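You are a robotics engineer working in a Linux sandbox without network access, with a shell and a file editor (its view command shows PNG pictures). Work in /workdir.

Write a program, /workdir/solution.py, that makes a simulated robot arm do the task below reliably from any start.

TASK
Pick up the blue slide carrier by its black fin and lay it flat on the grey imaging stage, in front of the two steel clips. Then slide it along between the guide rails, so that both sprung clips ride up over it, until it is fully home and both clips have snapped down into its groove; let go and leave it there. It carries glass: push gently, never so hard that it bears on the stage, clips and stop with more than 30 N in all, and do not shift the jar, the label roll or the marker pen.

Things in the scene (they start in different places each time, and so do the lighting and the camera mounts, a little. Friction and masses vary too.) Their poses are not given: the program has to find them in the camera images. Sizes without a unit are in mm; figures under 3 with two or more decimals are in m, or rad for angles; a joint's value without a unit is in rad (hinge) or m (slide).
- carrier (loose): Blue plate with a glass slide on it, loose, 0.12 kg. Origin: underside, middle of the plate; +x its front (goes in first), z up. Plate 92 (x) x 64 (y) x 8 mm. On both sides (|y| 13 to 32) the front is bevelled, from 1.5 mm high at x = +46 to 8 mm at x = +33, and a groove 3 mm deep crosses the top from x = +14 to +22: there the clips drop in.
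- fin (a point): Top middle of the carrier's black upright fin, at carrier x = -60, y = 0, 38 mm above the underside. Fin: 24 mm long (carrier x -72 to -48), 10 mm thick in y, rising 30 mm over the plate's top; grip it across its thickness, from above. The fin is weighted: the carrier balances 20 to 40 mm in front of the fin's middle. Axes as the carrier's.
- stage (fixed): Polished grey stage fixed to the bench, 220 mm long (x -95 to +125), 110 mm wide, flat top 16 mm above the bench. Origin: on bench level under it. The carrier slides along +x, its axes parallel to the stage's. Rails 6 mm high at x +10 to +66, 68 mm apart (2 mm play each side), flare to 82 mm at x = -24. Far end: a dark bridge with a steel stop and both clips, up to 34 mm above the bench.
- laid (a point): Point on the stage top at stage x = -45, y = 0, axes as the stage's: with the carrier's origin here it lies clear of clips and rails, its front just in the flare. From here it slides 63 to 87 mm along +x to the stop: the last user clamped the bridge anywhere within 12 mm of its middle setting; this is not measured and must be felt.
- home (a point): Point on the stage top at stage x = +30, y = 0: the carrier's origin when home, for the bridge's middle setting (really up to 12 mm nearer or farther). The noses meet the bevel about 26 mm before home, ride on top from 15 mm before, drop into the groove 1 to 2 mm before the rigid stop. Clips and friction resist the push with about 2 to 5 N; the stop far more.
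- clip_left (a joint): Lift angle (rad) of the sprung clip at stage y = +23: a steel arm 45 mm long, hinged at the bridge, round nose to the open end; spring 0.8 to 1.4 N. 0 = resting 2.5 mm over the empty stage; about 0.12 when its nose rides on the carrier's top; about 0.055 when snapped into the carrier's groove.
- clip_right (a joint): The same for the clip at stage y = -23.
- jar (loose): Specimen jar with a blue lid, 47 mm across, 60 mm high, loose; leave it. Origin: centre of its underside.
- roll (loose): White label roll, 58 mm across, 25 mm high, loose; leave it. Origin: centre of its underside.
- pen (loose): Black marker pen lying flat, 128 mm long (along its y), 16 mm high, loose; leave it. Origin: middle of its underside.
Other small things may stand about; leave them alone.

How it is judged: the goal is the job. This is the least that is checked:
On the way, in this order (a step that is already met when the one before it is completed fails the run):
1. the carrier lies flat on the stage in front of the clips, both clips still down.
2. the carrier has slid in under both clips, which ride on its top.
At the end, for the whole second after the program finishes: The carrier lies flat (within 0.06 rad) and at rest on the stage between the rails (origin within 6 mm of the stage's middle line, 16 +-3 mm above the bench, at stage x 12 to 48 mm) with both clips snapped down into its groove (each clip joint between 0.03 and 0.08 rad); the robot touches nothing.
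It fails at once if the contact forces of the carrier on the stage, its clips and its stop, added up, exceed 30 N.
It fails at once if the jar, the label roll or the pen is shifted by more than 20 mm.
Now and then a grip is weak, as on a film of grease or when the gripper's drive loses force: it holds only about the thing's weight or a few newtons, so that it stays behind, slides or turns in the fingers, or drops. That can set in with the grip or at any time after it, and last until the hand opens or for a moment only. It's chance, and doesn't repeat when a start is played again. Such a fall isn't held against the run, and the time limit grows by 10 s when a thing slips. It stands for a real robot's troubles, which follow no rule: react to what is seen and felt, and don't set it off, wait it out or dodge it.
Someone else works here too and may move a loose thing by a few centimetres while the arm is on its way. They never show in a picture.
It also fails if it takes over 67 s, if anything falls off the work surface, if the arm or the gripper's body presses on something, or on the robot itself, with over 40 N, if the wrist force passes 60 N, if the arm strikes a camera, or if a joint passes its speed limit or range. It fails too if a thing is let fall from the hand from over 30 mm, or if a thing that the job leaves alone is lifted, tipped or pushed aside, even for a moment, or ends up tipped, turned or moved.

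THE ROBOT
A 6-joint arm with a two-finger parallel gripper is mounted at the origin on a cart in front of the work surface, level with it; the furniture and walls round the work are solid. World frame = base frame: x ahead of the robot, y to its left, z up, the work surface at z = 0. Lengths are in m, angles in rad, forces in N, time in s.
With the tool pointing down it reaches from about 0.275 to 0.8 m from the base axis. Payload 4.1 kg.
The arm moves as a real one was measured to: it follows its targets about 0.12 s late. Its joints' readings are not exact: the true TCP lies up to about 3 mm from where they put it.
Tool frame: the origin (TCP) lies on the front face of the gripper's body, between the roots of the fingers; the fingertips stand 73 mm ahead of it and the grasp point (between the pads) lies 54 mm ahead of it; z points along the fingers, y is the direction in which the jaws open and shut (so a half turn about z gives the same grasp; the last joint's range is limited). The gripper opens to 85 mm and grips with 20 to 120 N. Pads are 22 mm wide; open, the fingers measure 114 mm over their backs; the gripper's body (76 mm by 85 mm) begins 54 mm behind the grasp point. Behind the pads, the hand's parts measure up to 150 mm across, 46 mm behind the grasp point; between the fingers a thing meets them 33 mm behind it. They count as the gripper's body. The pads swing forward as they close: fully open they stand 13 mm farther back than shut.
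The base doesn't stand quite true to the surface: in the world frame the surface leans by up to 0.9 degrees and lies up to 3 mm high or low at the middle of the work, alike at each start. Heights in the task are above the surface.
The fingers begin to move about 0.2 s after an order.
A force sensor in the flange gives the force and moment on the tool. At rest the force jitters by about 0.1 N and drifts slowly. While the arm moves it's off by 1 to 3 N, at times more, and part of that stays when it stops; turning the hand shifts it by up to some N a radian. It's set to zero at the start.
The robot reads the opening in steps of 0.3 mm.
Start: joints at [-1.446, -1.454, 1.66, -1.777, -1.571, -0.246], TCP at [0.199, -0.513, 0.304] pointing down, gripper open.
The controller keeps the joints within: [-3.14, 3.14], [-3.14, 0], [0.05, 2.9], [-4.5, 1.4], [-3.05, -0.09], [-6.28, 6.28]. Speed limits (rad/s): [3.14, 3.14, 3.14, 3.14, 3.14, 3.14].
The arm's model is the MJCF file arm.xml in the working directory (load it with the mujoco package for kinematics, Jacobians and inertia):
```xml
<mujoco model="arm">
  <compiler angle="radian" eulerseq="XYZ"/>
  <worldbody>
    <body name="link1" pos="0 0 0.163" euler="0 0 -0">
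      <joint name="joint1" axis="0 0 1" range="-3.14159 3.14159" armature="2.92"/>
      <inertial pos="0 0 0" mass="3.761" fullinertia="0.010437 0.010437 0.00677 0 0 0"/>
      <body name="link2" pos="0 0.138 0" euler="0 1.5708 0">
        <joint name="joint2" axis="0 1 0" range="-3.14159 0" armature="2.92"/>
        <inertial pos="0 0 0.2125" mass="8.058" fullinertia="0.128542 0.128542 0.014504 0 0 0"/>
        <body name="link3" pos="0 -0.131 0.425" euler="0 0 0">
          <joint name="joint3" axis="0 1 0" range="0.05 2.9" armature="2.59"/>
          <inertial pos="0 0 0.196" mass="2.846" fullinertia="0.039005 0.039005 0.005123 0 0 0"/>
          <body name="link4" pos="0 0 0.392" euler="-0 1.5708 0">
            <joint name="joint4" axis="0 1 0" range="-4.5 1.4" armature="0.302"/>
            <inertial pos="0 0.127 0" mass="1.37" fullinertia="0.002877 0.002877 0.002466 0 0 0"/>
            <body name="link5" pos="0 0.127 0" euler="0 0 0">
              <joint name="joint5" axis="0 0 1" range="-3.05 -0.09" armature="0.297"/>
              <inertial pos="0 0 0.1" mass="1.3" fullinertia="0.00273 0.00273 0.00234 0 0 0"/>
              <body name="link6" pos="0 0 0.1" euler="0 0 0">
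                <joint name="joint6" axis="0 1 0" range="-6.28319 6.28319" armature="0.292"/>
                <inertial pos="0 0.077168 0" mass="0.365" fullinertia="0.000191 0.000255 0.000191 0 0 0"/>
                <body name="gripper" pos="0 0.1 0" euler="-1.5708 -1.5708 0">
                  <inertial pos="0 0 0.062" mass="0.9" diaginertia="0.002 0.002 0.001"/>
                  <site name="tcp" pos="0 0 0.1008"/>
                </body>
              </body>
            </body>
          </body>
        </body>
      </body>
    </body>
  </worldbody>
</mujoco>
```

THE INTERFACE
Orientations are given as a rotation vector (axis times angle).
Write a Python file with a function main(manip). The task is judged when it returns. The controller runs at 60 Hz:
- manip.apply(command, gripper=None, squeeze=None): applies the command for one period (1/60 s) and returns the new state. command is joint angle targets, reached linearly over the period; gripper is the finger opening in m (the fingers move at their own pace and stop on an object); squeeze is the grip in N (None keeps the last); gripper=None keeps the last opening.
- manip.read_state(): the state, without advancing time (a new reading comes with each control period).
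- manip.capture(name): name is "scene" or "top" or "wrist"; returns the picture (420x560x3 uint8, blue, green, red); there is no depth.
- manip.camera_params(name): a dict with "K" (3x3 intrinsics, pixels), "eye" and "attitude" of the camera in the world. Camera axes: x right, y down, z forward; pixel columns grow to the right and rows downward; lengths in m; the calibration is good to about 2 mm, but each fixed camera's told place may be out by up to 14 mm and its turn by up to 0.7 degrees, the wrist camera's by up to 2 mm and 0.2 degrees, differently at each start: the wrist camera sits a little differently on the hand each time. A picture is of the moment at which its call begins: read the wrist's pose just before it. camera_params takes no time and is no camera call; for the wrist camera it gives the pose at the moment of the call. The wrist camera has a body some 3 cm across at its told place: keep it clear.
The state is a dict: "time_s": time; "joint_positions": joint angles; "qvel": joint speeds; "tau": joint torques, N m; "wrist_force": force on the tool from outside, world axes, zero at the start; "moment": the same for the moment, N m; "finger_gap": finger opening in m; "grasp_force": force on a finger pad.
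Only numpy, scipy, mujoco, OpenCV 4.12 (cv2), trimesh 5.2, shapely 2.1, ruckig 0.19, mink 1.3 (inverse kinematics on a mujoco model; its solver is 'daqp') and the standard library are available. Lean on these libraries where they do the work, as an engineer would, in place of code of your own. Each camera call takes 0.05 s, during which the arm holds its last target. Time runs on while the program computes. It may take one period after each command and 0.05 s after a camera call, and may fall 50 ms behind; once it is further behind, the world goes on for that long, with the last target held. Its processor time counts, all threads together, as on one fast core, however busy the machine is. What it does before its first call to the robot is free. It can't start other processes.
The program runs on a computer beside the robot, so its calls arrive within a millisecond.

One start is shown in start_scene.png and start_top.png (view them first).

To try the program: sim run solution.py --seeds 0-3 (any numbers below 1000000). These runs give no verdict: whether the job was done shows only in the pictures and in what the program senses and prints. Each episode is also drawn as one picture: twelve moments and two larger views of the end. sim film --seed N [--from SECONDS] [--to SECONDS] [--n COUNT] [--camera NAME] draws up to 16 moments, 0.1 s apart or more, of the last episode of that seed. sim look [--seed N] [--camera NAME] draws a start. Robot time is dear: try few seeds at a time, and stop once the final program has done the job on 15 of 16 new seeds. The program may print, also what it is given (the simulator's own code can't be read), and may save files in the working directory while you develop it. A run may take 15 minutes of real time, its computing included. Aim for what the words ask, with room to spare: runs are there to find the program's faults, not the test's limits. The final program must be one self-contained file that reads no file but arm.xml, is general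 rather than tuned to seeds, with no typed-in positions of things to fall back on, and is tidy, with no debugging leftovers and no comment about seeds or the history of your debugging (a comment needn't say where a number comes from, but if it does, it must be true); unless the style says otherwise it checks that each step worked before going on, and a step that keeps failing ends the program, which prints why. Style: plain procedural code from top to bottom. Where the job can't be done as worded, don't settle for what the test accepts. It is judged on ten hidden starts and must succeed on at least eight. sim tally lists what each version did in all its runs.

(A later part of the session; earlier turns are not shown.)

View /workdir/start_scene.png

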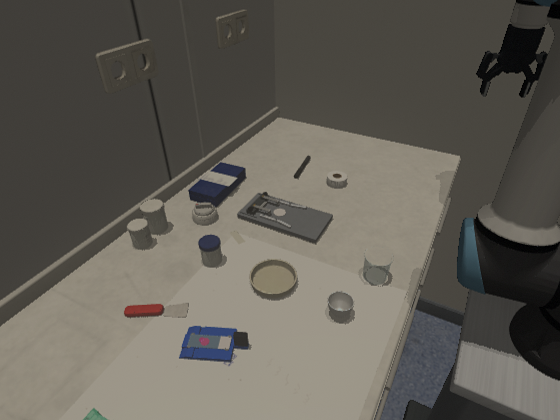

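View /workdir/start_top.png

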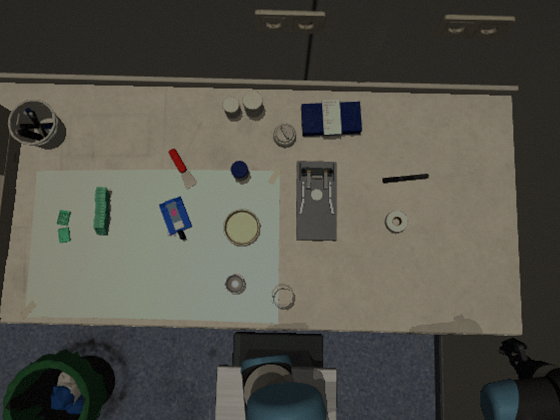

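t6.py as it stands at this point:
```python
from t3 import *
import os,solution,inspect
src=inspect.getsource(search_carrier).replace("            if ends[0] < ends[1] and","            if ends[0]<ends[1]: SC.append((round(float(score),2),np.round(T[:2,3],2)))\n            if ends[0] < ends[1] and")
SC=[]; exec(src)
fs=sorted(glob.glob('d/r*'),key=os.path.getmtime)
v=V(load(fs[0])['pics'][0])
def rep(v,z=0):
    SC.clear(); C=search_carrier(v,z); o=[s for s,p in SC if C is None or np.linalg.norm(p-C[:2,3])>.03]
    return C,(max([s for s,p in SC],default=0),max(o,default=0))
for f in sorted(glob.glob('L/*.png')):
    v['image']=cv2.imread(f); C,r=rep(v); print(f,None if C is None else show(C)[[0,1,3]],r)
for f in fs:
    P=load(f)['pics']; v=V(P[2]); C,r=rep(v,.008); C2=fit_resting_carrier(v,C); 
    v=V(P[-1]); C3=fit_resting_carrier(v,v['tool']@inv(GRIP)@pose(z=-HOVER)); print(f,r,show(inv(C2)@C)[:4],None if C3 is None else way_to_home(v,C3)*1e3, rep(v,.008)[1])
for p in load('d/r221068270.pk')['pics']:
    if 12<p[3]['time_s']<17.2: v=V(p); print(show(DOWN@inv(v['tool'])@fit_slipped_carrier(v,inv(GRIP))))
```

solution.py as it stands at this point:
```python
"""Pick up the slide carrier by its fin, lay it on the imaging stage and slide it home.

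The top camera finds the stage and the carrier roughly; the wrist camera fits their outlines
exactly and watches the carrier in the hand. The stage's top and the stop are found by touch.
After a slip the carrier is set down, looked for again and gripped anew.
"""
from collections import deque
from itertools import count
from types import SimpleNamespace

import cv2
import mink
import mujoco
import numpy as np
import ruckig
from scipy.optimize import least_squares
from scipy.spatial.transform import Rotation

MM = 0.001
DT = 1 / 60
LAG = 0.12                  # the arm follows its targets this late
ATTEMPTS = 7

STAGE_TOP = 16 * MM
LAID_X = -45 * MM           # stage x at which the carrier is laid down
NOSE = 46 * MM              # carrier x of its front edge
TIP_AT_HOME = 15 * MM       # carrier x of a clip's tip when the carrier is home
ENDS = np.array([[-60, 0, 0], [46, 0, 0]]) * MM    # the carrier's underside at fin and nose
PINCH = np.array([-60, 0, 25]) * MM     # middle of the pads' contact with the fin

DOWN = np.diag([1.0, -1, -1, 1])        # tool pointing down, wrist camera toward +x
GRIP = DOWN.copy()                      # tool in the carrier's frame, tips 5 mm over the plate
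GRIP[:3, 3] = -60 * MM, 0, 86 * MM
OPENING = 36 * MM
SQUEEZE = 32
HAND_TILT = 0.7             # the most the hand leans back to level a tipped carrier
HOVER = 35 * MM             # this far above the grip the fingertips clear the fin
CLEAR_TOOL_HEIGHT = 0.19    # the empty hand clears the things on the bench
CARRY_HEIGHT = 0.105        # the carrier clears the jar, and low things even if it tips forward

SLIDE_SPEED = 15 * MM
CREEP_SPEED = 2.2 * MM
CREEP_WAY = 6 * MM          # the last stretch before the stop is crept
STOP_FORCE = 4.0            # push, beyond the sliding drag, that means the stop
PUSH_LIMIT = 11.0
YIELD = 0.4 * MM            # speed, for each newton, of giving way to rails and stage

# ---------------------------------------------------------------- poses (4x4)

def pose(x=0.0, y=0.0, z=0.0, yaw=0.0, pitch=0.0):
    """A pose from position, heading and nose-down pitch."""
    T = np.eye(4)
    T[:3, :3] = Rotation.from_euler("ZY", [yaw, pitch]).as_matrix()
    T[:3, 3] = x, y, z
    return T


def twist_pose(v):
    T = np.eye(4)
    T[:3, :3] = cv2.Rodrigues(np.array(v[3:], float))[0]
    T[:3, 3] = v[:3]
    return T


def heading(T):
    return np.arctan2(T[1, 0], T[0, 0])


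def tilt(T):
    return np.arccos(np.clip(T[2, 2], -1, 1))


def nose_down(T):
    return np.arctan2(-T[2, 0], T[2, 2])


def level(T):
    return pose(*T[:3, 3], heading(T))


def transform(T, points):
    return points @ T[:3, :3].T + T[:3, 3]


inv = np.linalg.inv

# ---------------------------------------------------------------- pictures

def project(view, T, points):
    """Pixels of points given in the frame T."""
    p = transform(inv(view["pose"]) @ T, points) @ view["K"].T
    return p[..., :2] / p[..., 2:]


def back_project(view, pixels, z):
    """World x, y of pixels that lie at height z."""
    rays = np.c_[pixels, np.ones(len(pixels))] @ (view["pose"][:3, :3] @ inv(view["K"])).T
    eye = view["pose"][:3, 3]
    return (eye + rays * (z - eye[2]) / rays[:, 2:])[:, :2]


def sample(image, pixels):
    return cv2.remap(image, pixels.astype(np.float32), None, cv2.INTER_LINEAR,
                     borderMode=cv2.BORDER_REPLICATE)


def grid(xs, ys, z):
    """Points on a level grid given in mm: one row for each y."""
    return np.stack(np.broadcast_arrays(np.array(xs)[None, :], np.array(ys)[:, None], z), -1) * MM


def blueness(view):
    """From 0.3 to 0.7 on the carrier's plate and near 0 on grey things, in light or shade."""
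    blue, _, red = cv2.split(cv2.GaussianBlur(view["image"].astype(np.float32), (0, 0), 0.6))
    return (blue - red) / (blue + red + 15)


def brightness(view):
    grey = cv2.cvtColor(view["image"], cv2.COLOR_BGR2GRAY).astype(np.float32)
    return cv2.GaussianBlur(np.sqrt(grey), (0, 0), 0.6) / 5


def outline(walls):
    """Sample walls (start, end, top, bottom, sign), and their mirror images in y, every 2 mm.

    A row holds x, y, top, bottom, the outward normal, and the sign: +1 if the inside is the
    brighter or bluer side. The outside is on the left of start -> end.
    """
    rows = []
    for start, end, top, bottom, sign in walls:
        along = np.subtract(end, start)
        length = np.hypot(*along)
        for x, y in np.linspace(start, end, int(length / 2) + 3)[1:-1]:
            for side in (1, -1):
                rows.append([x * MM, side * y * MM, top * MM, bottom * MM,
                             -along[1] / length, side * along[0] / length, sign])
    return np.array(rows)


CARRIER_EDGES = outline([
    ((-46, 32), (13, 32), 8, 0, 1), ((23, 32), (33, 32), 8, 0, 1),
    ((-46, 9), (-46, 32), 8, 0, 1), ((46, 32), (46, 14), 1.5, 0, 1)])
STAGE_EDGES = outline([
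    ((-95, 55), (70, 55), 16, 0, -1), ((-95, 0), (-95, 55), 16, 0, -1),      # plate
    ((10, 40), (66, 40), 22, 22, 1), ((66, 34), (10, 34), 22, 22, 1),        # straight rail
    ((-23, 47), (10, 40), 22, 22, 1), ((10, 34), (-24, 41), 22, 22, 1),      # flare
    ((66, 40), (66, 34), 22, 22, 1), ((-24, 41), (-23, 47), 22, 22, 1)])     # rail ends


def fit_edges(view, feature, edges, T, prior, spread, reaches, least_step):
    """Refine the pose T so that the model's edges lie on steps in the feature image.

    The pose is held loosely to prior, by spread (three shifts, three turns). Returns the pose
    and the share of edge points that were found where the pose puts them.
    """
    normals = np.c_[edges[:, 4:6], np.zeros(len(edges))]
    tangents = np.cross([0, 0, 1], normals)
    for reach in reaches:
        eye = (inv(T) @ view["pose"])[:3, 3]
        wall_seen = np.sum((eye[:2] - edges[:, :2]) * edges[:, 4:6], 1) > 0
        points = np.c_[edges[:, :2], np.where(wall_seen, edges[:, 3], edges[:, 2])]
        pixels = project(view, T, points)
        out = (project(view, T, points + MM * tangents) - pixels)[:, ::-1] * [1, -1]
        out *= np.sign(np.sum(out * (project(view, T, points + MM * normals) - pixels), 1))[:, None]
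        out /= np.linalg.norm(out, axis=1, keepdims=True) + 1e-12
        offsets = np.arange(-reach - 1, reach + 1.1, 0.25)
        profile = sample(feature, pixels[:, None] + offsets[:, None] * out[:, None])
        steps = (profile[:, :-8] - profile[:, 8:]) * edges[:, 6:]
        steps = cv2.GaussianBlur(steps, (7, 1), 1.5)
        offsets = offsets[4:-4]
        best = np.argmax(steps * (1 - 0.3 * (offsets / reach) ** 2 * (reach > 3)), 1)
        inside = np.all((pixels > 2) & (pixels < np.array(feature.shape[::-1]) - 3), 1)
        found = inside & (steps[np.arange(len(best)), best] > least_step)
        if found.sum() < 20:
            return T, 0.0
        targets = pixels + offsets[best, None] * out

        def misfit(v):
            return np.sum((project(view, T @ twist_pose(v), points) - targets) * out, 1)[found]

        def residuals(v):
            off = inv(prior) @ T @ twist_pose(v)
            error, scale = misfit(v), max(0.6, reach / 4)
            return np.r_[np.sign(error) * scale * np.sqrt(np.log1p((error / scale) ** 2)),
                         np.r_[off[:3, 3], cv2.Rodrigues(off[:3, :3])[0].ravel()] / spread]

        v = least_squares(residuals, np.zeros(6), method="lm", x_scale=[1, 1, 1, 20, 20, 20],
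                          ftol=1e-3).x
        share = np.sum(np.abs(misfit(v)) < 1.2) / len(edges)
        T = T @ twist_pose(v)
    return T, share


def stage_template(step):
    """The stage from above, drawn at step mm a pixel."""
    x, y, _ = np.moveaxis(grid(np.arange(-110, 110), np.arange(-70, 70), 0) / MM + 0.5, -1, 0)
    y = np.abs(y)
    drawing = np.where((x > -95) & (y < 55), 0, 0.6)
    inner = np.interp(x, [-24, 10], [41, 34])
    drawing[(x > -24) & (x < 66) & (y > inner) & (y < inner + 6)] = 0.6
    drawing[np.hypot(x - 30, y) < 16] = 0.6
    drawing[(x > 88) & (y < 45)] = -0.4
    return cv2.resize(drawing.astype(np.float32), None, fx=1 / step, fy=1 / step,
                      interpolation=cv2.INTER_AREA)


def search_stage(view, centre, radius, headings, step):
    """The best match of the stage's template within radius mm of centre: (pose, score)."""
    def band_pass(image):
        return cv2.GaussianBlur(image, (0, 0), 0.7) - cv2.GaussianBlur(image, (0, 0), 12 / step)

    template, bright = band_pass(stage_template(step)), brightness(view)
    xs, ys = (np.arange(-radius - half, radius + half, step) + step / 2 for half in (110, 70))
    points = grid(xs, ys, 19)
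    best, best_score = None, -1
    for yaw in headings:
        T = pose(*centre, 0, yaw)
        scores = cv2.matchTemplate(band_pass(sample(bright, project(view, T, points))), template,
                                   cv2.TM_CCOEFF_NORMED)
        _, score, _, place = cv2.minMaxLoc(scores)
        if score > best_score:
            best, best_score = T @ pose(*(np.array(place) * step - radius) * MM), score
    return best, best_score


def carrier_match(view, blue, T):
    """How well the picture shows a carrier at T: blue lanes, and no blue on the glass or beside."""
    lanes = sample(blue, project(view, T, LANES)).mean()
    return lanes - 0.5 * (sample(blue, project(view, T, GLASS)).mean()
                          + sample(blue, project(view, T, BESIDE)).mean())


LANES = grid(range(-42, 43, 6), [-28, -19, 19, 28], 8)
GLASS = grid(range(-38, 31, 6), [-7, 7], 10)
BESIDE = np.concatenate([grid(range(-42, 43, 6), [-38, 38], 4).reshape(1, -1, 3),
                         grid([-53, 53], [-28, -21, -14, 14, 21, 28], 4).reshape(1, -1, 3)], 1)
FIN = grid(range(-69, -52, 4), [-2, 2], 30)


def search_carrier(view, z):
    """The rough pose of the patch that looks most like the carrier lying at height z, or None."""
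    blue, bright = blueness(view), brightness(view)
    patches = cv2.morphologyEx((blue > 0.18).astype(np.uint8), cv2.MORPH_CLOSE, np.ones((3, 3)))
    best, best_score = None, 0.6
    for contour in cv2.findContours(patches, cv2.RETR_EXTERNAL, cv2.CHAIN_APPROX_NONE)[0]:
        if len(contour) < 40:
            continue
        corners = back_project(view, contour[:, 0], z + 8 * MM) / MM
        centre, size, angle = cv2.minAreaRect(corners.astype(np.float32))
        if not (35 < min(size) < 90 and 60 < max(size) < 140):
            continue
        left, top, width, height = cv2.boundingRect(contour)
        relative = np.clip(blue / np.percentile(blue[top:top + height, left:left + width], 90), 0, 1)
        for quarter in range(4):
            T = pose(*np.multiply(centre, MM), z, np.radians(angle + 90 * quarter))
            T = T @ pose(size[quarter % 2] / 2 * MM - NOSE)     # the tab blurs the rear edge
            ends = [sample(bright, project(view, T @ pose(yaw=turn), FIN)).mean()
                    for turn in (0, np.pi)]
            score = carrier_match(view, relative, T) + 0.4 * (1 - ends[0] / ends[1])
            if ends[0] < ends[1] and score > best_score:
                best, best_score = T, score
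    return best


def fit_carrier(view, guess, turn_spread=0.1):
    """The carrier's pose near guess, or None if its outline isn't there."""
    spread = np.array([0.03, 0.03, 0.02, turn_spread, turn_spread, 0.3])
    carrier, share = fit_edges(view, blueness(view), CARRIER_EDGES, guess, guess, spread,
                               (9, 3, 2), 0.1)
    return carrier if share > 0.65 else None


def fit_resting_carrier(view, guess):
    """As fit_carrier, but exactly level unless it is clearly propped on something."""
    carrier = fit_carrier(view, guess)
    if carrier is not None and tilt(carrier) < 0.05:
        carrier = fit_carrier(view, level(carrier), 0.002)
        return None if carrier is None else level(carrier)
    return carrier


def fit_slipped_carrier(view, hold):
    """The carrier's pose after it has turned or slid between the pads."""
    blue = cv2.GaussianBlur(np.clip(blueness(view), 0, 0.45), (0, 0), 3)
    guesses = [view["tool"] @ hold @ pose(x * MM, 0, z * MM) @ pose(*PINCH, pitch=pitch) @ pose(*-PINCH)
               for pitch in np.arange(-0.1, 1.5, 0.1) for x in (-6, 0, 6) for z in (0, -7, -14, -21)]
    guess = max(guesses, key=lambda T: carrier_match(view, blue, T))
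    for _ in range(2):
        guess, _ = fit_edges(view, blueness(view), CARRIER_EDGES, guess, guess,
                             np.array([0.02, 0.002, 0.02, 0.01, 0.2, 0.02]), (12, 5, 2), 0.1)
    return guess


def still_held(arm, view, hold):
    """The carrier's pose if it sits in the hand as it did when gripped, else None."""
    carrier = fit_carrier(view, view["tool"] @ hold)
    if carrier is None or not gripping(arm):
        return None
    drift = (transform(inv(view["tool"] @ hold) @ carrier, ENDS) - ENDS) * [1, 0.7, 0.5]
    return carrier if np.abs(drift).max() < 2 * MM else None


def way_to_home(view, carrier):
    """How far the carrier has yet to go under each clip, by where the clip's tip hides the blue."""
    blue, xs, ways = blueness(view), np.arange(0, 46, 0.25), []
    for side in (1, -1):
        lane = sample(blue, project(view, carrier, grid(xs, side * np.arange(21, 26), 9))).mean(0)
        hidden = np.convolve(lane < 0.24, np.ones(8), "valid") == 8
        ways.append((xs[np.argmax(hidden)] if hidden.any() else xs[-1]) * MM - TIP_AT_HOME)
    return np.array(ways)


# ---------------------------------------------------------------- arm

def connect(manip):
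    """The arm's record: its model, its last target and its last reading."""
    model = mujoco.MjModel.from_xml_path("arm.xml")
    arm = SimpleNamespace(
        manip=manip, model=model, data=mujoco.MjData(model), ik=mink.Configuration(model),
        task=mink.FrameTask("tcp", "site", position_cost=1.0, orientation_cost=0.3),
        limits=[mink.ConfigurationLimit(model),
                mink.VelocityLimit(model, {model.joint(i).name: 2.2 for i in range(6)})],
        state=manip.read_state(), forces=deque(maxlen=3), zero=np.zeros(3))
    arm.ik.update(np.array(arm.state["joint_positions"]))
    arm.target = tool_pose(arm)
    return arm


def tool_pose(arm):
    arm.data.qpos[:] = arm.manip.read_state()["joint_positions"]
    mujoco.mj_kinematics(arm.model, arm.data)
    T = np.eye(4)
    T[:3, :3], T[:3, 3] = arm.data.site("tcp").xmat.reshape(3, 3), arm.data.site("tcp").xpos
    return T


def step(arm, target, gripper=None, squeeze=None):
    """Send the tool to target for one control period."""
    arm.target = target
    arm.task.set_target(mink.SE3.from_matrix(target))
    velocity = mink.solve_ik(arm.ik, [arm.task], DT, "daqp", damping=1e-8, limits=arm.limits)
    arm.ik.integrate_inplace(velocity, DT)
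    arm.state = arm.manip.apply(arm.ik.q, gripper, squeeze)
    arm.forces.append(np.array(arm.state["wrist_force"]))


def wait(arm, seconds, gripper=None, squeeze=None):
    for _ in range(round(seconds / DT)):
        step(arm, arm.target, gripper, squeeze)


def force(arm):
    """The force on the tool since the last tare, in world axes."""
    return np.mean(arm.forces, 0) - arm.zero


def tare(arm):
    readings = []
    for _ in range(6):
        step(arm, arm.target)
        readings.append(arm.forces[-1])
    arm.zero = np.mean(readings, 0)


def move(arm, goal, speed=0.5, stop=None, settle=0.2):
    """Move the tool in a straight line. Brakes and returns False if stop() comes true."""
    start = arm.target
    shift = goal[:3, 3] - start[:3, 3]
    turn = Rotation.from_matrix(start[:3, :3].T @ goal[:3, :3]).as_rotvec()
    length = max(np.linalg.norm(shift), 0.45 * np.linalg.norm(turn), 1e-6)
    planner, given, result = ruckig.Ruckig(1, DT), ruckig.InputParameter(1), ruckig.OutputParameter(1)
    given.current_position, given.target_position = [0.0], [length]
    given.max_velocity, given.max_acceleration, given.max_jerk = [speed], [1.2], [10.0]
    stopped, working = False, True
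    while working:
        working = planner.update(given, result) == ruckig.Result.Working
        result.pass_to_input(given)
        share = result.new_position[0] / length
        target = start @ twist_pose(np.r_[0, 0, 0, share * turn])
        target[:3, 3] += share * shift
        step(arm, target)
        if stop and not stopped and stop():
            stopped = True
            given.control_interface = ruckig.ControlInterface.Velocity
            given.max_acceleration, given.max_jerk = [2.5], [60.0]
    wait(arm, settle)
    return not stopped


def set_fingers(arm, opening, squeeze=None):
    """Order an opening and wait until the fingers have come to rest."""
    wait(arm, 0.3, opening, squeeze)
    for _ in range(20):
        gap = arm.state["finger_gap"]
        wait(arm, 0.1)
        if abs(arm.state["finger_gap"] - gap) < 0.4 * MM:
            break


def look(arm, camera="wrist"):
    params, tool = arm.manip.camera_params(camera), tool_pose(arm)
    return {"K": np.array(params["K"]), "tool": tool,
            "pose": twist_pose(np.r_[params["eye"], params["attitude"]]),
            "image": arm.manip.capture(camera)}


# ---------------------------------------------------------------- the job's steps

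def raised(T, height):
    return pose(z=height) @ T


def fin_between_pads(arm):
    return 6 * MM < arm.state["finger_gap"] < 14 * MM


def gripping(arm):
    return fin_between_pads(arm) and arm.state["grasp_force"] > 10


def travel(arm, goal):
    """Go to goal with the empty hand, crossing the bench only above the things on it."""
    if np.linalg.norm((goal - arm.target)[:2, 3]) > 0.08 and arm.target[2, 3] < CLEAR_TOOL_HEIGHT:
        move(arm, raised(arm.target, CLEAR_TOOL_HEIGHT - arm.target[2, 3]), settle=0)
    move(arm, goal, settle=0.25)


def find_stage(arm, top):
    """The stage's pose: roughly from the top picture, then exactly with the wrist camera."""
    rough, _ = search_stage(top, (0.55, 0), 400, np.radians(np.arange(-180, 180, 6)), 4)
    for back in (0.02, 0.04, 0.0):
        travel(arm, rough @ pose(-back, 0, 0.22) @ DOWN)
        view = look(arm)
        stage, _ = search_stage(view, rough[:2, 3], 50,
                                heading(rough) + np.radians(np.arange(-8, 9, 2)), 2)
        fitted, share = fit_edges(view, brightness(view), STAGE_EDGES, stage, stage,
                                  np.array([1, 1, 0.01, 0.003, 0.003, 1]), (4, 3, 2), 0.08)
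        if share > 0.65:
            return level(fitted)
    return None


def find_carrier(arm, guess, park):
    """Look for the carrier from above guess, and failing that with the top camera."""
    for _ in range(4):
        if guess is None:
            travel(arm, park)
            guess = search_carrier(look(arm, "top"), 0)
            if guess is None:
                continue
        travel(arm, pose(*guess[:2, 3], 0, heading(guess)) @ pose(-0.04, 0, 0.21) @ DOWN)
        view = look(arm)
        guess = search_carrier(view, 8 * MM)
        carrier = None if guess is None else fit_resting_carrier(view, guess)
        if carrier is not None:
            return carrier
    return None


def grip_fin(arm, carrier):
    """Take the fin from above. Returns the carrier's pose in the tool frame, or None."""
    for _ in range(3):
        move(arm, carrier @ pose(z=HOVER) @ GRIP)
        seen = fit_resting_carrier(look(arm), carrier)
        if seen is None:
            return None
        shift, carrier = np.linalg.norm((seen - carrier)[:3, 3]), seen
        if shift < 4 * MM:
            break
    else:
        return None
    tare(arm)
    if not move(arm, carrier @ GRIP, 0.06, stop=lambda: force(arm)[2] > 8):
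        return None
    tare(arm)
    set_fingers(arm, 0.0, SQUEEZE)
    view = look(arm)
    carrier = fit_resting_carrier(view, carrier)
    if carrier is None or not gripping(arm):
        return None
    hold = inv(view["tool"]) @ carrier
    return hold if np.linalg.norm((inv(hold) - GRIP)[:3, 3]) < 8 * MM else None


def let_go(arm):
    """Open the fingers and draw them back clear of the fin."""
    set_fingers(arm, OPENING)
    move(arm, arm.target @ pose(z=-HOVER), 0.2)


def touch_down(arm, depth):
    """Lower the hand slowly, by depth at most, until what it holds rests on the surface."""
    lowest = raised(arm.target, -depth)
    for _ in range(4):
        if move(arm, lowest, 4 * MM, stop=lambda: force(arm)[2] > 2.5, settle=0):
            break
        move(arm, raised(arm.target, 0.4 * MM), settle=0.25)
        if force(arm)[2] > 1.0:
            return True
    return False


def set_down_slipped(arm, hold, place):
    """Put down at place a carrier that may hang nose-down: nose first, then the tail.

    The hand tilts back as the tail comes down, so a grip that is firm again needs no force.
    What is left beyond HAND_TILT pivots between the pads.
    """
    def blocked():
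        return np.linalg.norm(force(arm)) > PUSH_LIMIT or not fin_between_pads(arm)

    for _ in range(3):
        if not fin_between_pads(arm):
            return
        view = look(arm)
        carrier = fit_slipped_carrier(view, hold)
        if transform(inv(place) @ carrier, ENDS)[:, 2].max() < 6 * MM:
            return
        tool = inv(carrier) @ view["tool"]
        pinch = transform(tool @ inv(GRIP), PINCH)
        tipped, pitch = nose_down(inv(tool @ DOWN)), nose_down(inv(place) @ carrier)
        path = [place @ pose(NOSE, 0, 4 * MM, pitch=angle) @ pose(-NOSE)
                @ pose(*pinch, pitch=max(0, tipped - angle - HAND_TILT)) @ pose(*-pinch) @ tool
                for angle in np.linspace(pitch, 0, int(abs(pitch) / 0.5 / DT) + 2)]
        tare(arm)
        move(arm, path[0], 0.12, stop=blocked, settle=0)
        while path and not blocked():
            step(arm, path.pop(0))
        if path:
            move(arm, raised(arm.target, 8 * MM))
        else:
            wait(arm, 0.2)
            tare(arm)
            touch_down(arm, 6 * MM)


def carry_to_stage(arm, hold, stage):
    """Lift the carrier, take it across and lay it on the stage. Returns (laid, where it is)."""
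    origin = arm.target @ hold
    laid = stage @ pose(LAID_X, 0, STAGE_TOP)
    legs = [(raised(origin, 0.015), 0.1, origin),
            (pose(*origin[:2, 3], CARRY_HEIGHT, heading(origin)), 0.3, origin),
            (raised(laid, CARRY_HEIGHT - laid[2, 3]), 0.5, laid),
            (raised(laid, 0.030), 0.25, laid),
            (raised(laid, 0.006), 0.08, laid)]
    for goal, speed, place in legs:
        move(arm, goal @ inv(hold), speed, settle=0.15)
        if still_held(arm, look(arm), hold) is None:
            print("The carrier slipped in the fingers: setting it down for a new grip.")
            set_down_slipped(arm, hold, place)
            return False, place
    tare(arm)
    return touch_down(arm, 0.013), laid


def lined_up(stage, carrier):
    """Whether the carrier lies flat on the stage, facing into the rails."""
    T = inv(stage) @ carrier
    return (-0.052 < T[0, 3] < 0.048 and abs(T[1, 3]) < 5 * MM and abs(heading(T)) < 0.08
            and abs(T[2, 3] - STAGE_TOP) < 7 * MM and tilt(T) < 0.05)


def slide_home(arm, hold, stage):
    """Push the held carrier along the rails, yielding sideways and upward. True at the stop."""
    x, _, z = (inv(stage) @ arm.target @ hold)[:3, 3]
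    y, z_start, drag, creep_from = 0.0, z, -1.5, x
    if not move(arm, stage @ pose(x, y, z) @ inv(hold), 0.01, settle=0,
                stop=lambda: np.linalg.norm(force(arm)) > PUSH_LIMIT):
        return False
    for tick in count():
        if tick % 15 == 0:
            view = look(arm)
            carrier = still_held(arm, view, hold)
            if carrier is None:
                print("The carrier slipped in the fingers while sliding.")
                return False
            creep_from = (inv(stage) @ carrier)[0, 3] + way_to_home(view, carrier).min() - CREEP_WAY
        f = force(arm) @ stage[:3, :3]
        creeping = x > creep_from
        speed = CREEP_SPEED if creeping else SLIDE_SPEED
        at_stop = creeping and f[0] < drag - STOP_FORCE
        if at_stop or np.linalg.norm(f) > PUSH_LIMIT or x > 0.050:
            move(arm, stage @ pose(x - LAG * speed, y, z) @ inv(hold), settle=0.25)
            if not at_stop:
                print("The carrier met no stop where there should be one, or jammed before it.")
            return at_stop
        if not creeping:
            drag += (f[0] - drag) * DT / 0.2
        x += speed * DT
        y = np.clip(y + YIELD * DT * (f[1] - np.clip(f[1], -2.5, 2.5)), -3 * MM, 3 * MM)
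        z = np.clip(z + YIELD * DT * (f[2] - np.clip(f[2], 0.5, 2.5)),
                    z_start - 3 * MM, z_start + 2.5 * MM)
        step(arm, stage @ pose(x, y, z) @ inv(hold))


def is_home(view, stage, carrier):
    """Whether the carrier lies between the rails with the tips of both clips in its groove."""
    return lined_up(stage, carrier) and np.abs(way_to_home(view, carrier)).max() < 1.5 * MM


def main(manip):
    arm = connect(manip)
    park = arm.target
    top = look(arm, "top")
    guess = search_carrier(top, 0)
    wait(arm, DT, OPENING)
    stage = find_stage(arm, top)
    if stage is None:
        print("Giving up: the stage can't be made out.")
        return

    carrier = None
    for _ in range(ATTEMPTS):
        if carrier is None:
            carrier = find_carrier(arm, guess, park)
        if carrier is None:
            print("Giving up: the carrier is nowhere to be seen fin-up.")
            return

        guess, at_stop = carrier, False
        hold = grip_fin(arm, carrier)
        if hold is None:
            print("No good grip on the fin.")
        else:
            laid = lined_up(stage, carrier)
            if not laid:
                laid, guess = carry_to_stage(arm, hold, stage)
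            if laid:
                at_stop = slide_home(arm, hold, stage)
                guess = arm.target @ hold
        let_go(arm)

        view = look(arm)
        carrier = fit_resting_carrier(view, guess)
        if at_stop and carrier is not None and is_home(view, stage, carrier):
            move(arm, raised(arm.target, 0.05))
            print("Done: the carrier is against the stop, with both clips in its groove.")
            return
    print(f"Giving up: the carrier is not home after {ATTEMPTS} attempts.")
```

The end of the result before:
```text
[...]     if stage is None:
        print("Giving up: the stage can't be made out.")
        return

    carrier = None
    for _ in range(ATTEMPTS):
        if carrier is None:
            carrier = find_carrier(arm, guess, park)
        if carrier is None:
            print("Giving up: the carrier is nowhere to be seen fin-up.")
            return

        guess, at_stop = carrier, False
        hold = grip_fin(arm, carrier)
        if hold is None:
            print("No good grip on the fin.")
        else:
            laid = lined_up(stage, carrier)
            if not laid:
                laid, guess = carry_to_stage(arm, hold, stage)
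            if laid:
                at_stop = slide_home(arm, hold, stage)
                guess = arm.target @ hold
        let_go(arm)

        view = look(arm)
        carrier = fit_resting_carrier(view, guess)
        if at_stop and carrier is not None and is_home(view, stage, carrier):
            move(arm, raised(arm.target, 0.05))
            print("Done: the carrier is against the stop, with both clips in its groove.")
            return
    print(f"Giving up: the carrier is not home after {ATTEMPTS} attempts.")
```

```bash
cd /workdir; python - <<'E'
import re
s=open('solution.py').read()
s=s.replace("TIP_AT_HOME = 15 * MM       #","TIP_AT_HOME = 15.3 * MM     #")
s=s.replace("edges, T, prior, spread","edges, T, spread").replace("The pose is held loosely to prior, by spread (three shifts, three turns). Returns the pose\n    and the share of edge points that were found where the pose puts them.","The pose is held loosely to its first value, by spread (three shifts, three turns). Each pass\n    searches across the edges by one of reaches (pixels). Returns the pose and the share of edge\n    points that were found where the pose puts them.")
s=s.replace("    normals = np.c_[edges","    prior = T\n    normals = np.c_[edges")
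s=s.replace("guess, guess, spread,\n                               (9","guess, spread, (9").replace("guess, guess,","guess,").replace("STAGE_EDGES, stage, stage,","STAGE_EDGES, stage,")
a=s.index('def stage_template'); b=s.index('def carrier_match')
s=s[:a]+re.sub(r'\bstep\b','scale',s[a:b])+s[b:]
a=s.index('LANES = grid'); b=s.index('def search_carrier'); blk=s[a:b]; s=s[:a]+s[b:]
s=s.replace('def carrier_match',"# Points on and beside the carrier at which a picture's colour is tested.\n"+blk+'def carrier_match')
s=s.replace("     # the tab blurs the rear edge","     # go by the front: a tab trails behind")
s=s.replace('''    return touch_down(arm, 0.013), laid
''','''    landed = touch_down(arm, 0.013)
    if not landed:
        print("The stage was not felt under the carrier.")
    return landed, laid
''')
s=s.replace('''> PUSH_LIMIT):
        return False
''','''> PUSH_LIMIT):
        print("The carrier jammed while being lined up with the rails.")
        return False
''')
s=s.replace('''    planner, given, result = ruckig.Ruckig(1, DT), ruckig.InputParameter(1), ruckig.OutputParameter(1)
''','''    planner = ruckig.Ruckig(1, DT)
    given, result = ruckig.InputParameter(1), ruckig.OutputParameter(1)
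''')
s=s.replace('''    guesses = [view["tool"] @ hold @ pose(x * MM, 0, z * MM) @ pose(*PINCH, pitch=pitch) @ pose(*-PINCH)
''','''    held = view["tool"] @ hold
    guesses = [held @ pose(x * MM, 0, z * MM) @ pose(*PINCH, pitch=pitch) @ pose(*-PINCH)
''')
s=s.replace("def twist_pose(v):\n",'def twist_pose(v):\n    """A pose from a position followed by a rotation vector."""\n')
open('solution.py','w').write(s)
E
python t6.py | tail -5; sim run solution.py --seeds 200-207 | grep -v drawn
```

```text
d/r221293110.pk (1.03, 0) [ 0.02  0.22  7.27 -0.03] [ 0.45 -0.05] (0.85, 0)
d/r221294761.pk (1.03, 0.03) [-0.46 -0.31  7.41 -0.23] [-0.05 -0.05] (0.83, 0)
[  23.94    0.55 -120.95   -0.02   45.11    0.2 ]
[  23.94    0.55 -121.01   -0.04   45.11    0.21]
[  30.23    0.45 -117.66   -0.13   40.62    0.12]
seed 200: ran (25.99 s, 0.12 s of it while the program computed)
  peaks (forces smoothed over 0.04 s; joint_speed as a share of its limit): {'wrist_N': 8.75, 'joint_speed': 0.46}
  printed:
    Done: the carrier is against the stop, with both clips in its groove.
seed 201: ran (26.16 s, 0.14 s of it while the program computed)
  peaks (forces smoothed over 0.04 s; joint_speed as a share of its limit): {'wrist_N': 8.8, 'joint_speed': 0.33}
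  printed:
    Done: the carrier is against the stop, with both clips in its groove.
seed 202: ran (25.82 s, 0.13 s of it while the program computed)
  peaks (forces smoothed over 0.04 s; joint_speed as a share of its limit): {'wrist_N': 8.02, 'joint_speed': 0.49}
  printed:
    Done: the carrier is against the stop, with both clips in its groove.
seed 203: ran (25.65 s, 0.13 s of it while the program computed)
  peaks (forces smoothed over 0.04 s; joint_speed as a share of its limit): {'wrist_N': 8.43, 'joint_speed': 0.34}; upsets: ['carrier was moved 23 mm at 3.1 s']
  printed:
    Done: the carrier is against the stop, with both clips in its groove.
seed 204: ran (24.92 s, 0.17 s of it while the program computed)
  peaks (forces smoothed over 0.04 s; joint_speed as a share of its limit): {'wrist_N': 9.49, 'joint_speed': 0.33}
  printed:
    Done: the carrier is against the stop, with both clips in its groove.
seed 205: ran (25.68 s, 0.1 s of it while the program computed)
  peaks (forces smoothed over 0.04 s; joint_speed as a share of its limit): {'wrist_N': 8.19, 'joint_speed': 0.34}; upsets: ['carrier was moved 21 mm at 2.9 s']
  printed:
    Done: the carrier is against the stop, with both clips in its groove.
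seed 206: ran (26.84 s, 0.14 s of it while the program computed)
  peaks (forces smoothed over 0.04 s; joint_speed as a share of its limit): {'wrist_N': 7.94, 'joint_speed': 0.35}; upsets: ['carrier was moved 22 mm at 3.1 s']
  printed:
    Done: the carrier is against the stop, with both clips in its groove.
seed 207: ran (26.91 s, 0.14 s of it while the program computed)
  peaks (forces smoothed over 0.04 s; joint_speed as a share of its limit): {'wrist_N': 8.43, 'joint_speed': 0.35}; upsets: ['carrier was moved 16 mm at 2.8 s']
  printed:
    Done: the carrier is against the stop, with both clips in its groove.
8 run
```

```bash
cd /workdir; sim run solution.py --seeds 208-215 | grep -v drawn; python - <<'E'
import cv2,glob,numpy as np
I=[]
for s in range(200,216):
    im=cv2.imread(glob.glob(f'pics/film_*_{s}.png')[0]); w=im[675:,:600][20:330,190:470]; t=cv2.resize(im[675:,600:][90:360,150:470],(367,310))
    I.append(cv2.putText(np.hstack([w,t]),str(s),(5,25),0,.8,(0,0,255),2))
cv2.imwrite('m.png',np.vstack([np.hstack(I[i:i+4]) for i in range(0,16,4)]))
E
```

View /workdir/m.png

```text
seed 208: ran (26.92 s, 0.13 s of it while the program computed)
  peaks (forces smoothed over 0.04 s; joint_speed as a share of its limit): {'wrist_N': 8.53, 'joint_speed': 0.43}
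  printed:
    Done: the carrier is against the stop, with both clips in its groove.
seed 209: ran (25.27 s, 0.16 s of it while the program computed)
  peaks (forces smoothed over 0.04 s; joint_speed as a share of its limit): {'wrist_N': 8.31, 'joint_speed': 0.4}
  printed:
    Done: the carrier is against the stop, with both clips in its groove.
seed 210: ran (29.07 s, 0.16 s of it while the program computed)
  peaks (forces smoothed over 0.04 s; joint_speed as a share of its limit): {'wrist_N': 8.82, 'joint_speed': 0.34}; upsets: ['carrier was moved 23 mm at 3.0 s']
  printed:
    The carrier slipped in the fingers: setting it down for a new grip.
    Done: the carrier is against the stop, with both clips in its groove.
seed 211: ran (25.85 s, 0.13 s of it while the program computed)
  peaks (forces smoothed over 0.04 s; joint_speed as a share of its limit): {'wrist_N': 8.03, 'joint_speed': 0.49}; upsets: ['carrier was moved 22 mm at 3.2 s']
  printed:
    Done: the carrier is against the stop, with both clips in its groove.
seed 212: ran (26.03 s, 0.13 s of it while the program computed)
  peaks (forces smoothed over 0.04 s; joint_speed as a share of its limit): {'wrist_N': 7.81, 'joint_speed': 0.48}
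  printed:
    Done: the carrier is against the stop, with both clips in its groove.
seed 213: ran (25.91 s, 0.12 s of it while the program computed)
  peaks (forces smoothed over 0.04 s; joint_speed as a share of its limit): {'wrist_N': 8.13, 'joint_speed': 0.41}
  printed:
    Done: the carrier is against the stop, with both clips in its groove.
seed 214: ran (26.32 s, 0.13 s of it while the program computed)
  peaks (forces smoothed over 0.04 s; joint_speed as a share of its limit): {'wrist_N': 8.55, 'joint_speed': 0.43}; upsets: ['carrier was moved 24 mm at 3.2 s']
  printed:
    Done: the carrier is against the stop, with both clips in its groove.
seed 215: ran (26.65 s, 0.12 s of it while the program computed)
  peaks (forces smoothed over 0.04 s; joint_speed as a share of its limit): {'wrist_N': 8.57, 'joint_speed': 0.35}; upsets: ['carrier was moved 25 mm at 3.1 s']
  printed:
    Done: the carrier is against the stop, with both clips in its groove.
8 run
```

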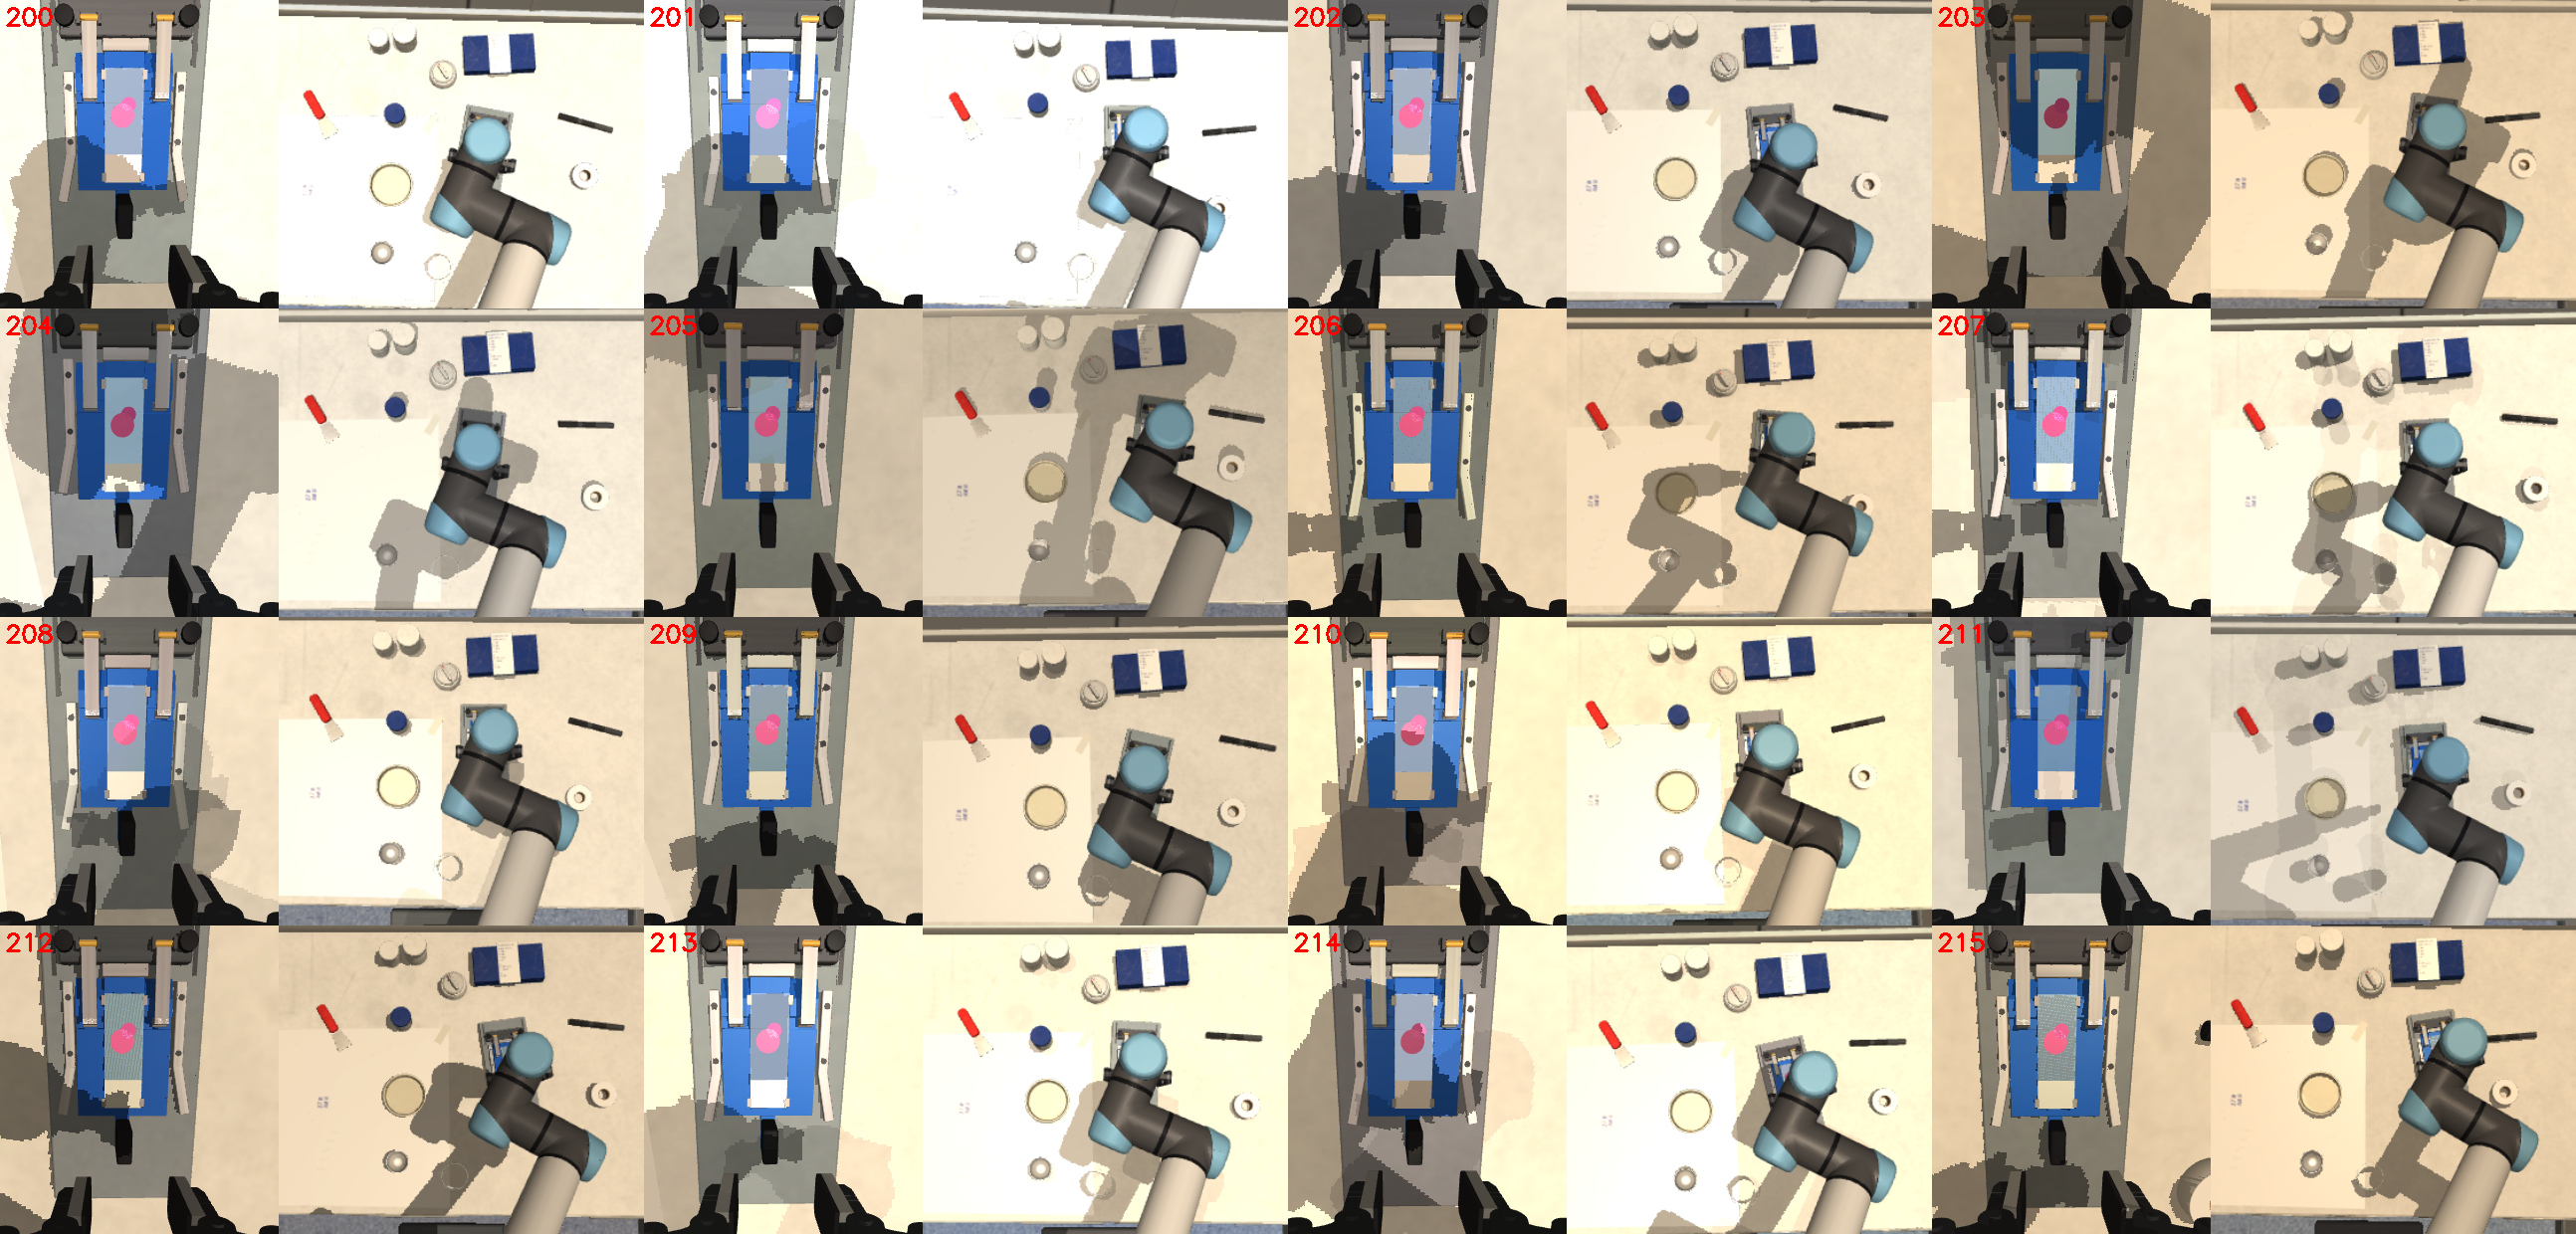

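```bash
cd /workdir; cp $(sim film --seed 210 --from 8 --to 17 --n 16 | sed 's/picture: //') m.png; sim tally; mkdir -p dev_files; mv d L *.py a.png a2.png m2.png dev_files/; mv dev_files/solution.py .; rm -rf __pycache__; ls
```

View /workdir/m.png

```text
version 1, p0.py: 1 runs, on seeds 1; peak wrist force 0 N, highest fall 0 mm, largest shift of a thing to be left alone 0 mm
version 2, p1.py: 3 runs, on seeds 1,4,6; peak wrist force 1 N, highest fall 0 mm, largest shift of a thing to be left alone 0 mm
version 3, dev.py: 1 runs, on seeds 1; peak wrist force 17 N, highest fall 0 mm, largest shift of a thing to be left alone 0 mm
version 4, dev.py: 10 runs, on seeds 2-11; peak wrist force 10 N, highest fall 0 mm, largest shift of a thing to be left alone 0 mm
version 5, dev.py: 1 runs, on seeds 12; peak wrist force 12 N, highest fall 9 mm, largest shift of a thing to be left alone 0 mm
version 6, dev.py: 1 runs, on seeds 12; peak wrist force 10 N, highest fall 0 mm, largest shift of a thing to be left alone 0 mm
version 7, dev2.py: 2 runs, on seeds 13-14; peak wrist force 5 N, highest fall 60 mm, largest shift of a thing to be left alone 2 mm
version 8, dev2.py: 2 runs, on seeds 15-16; peak wrist force 10 N, highest fall 62 mm, largest shift of a thing to be left alone 0 mm
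version 9, solution.py as it stands: 16 runs, on seeds 200-215; peak wrist force 10 N, highest fall 0 mm, largest shift of a thing to be left alone 0 mm
arm.xml
dev_files
m.png
pics
solution.py
start_scene.png
start_top.png
```

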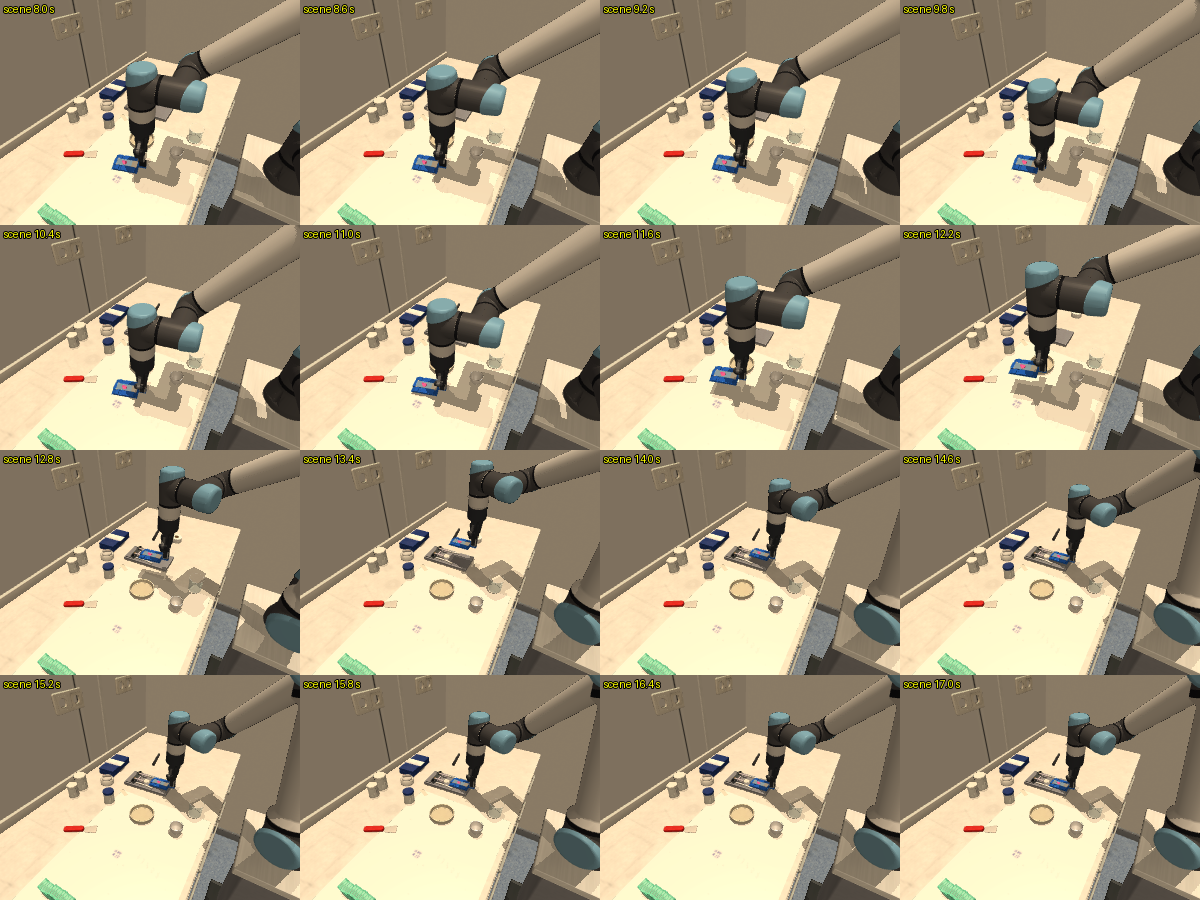

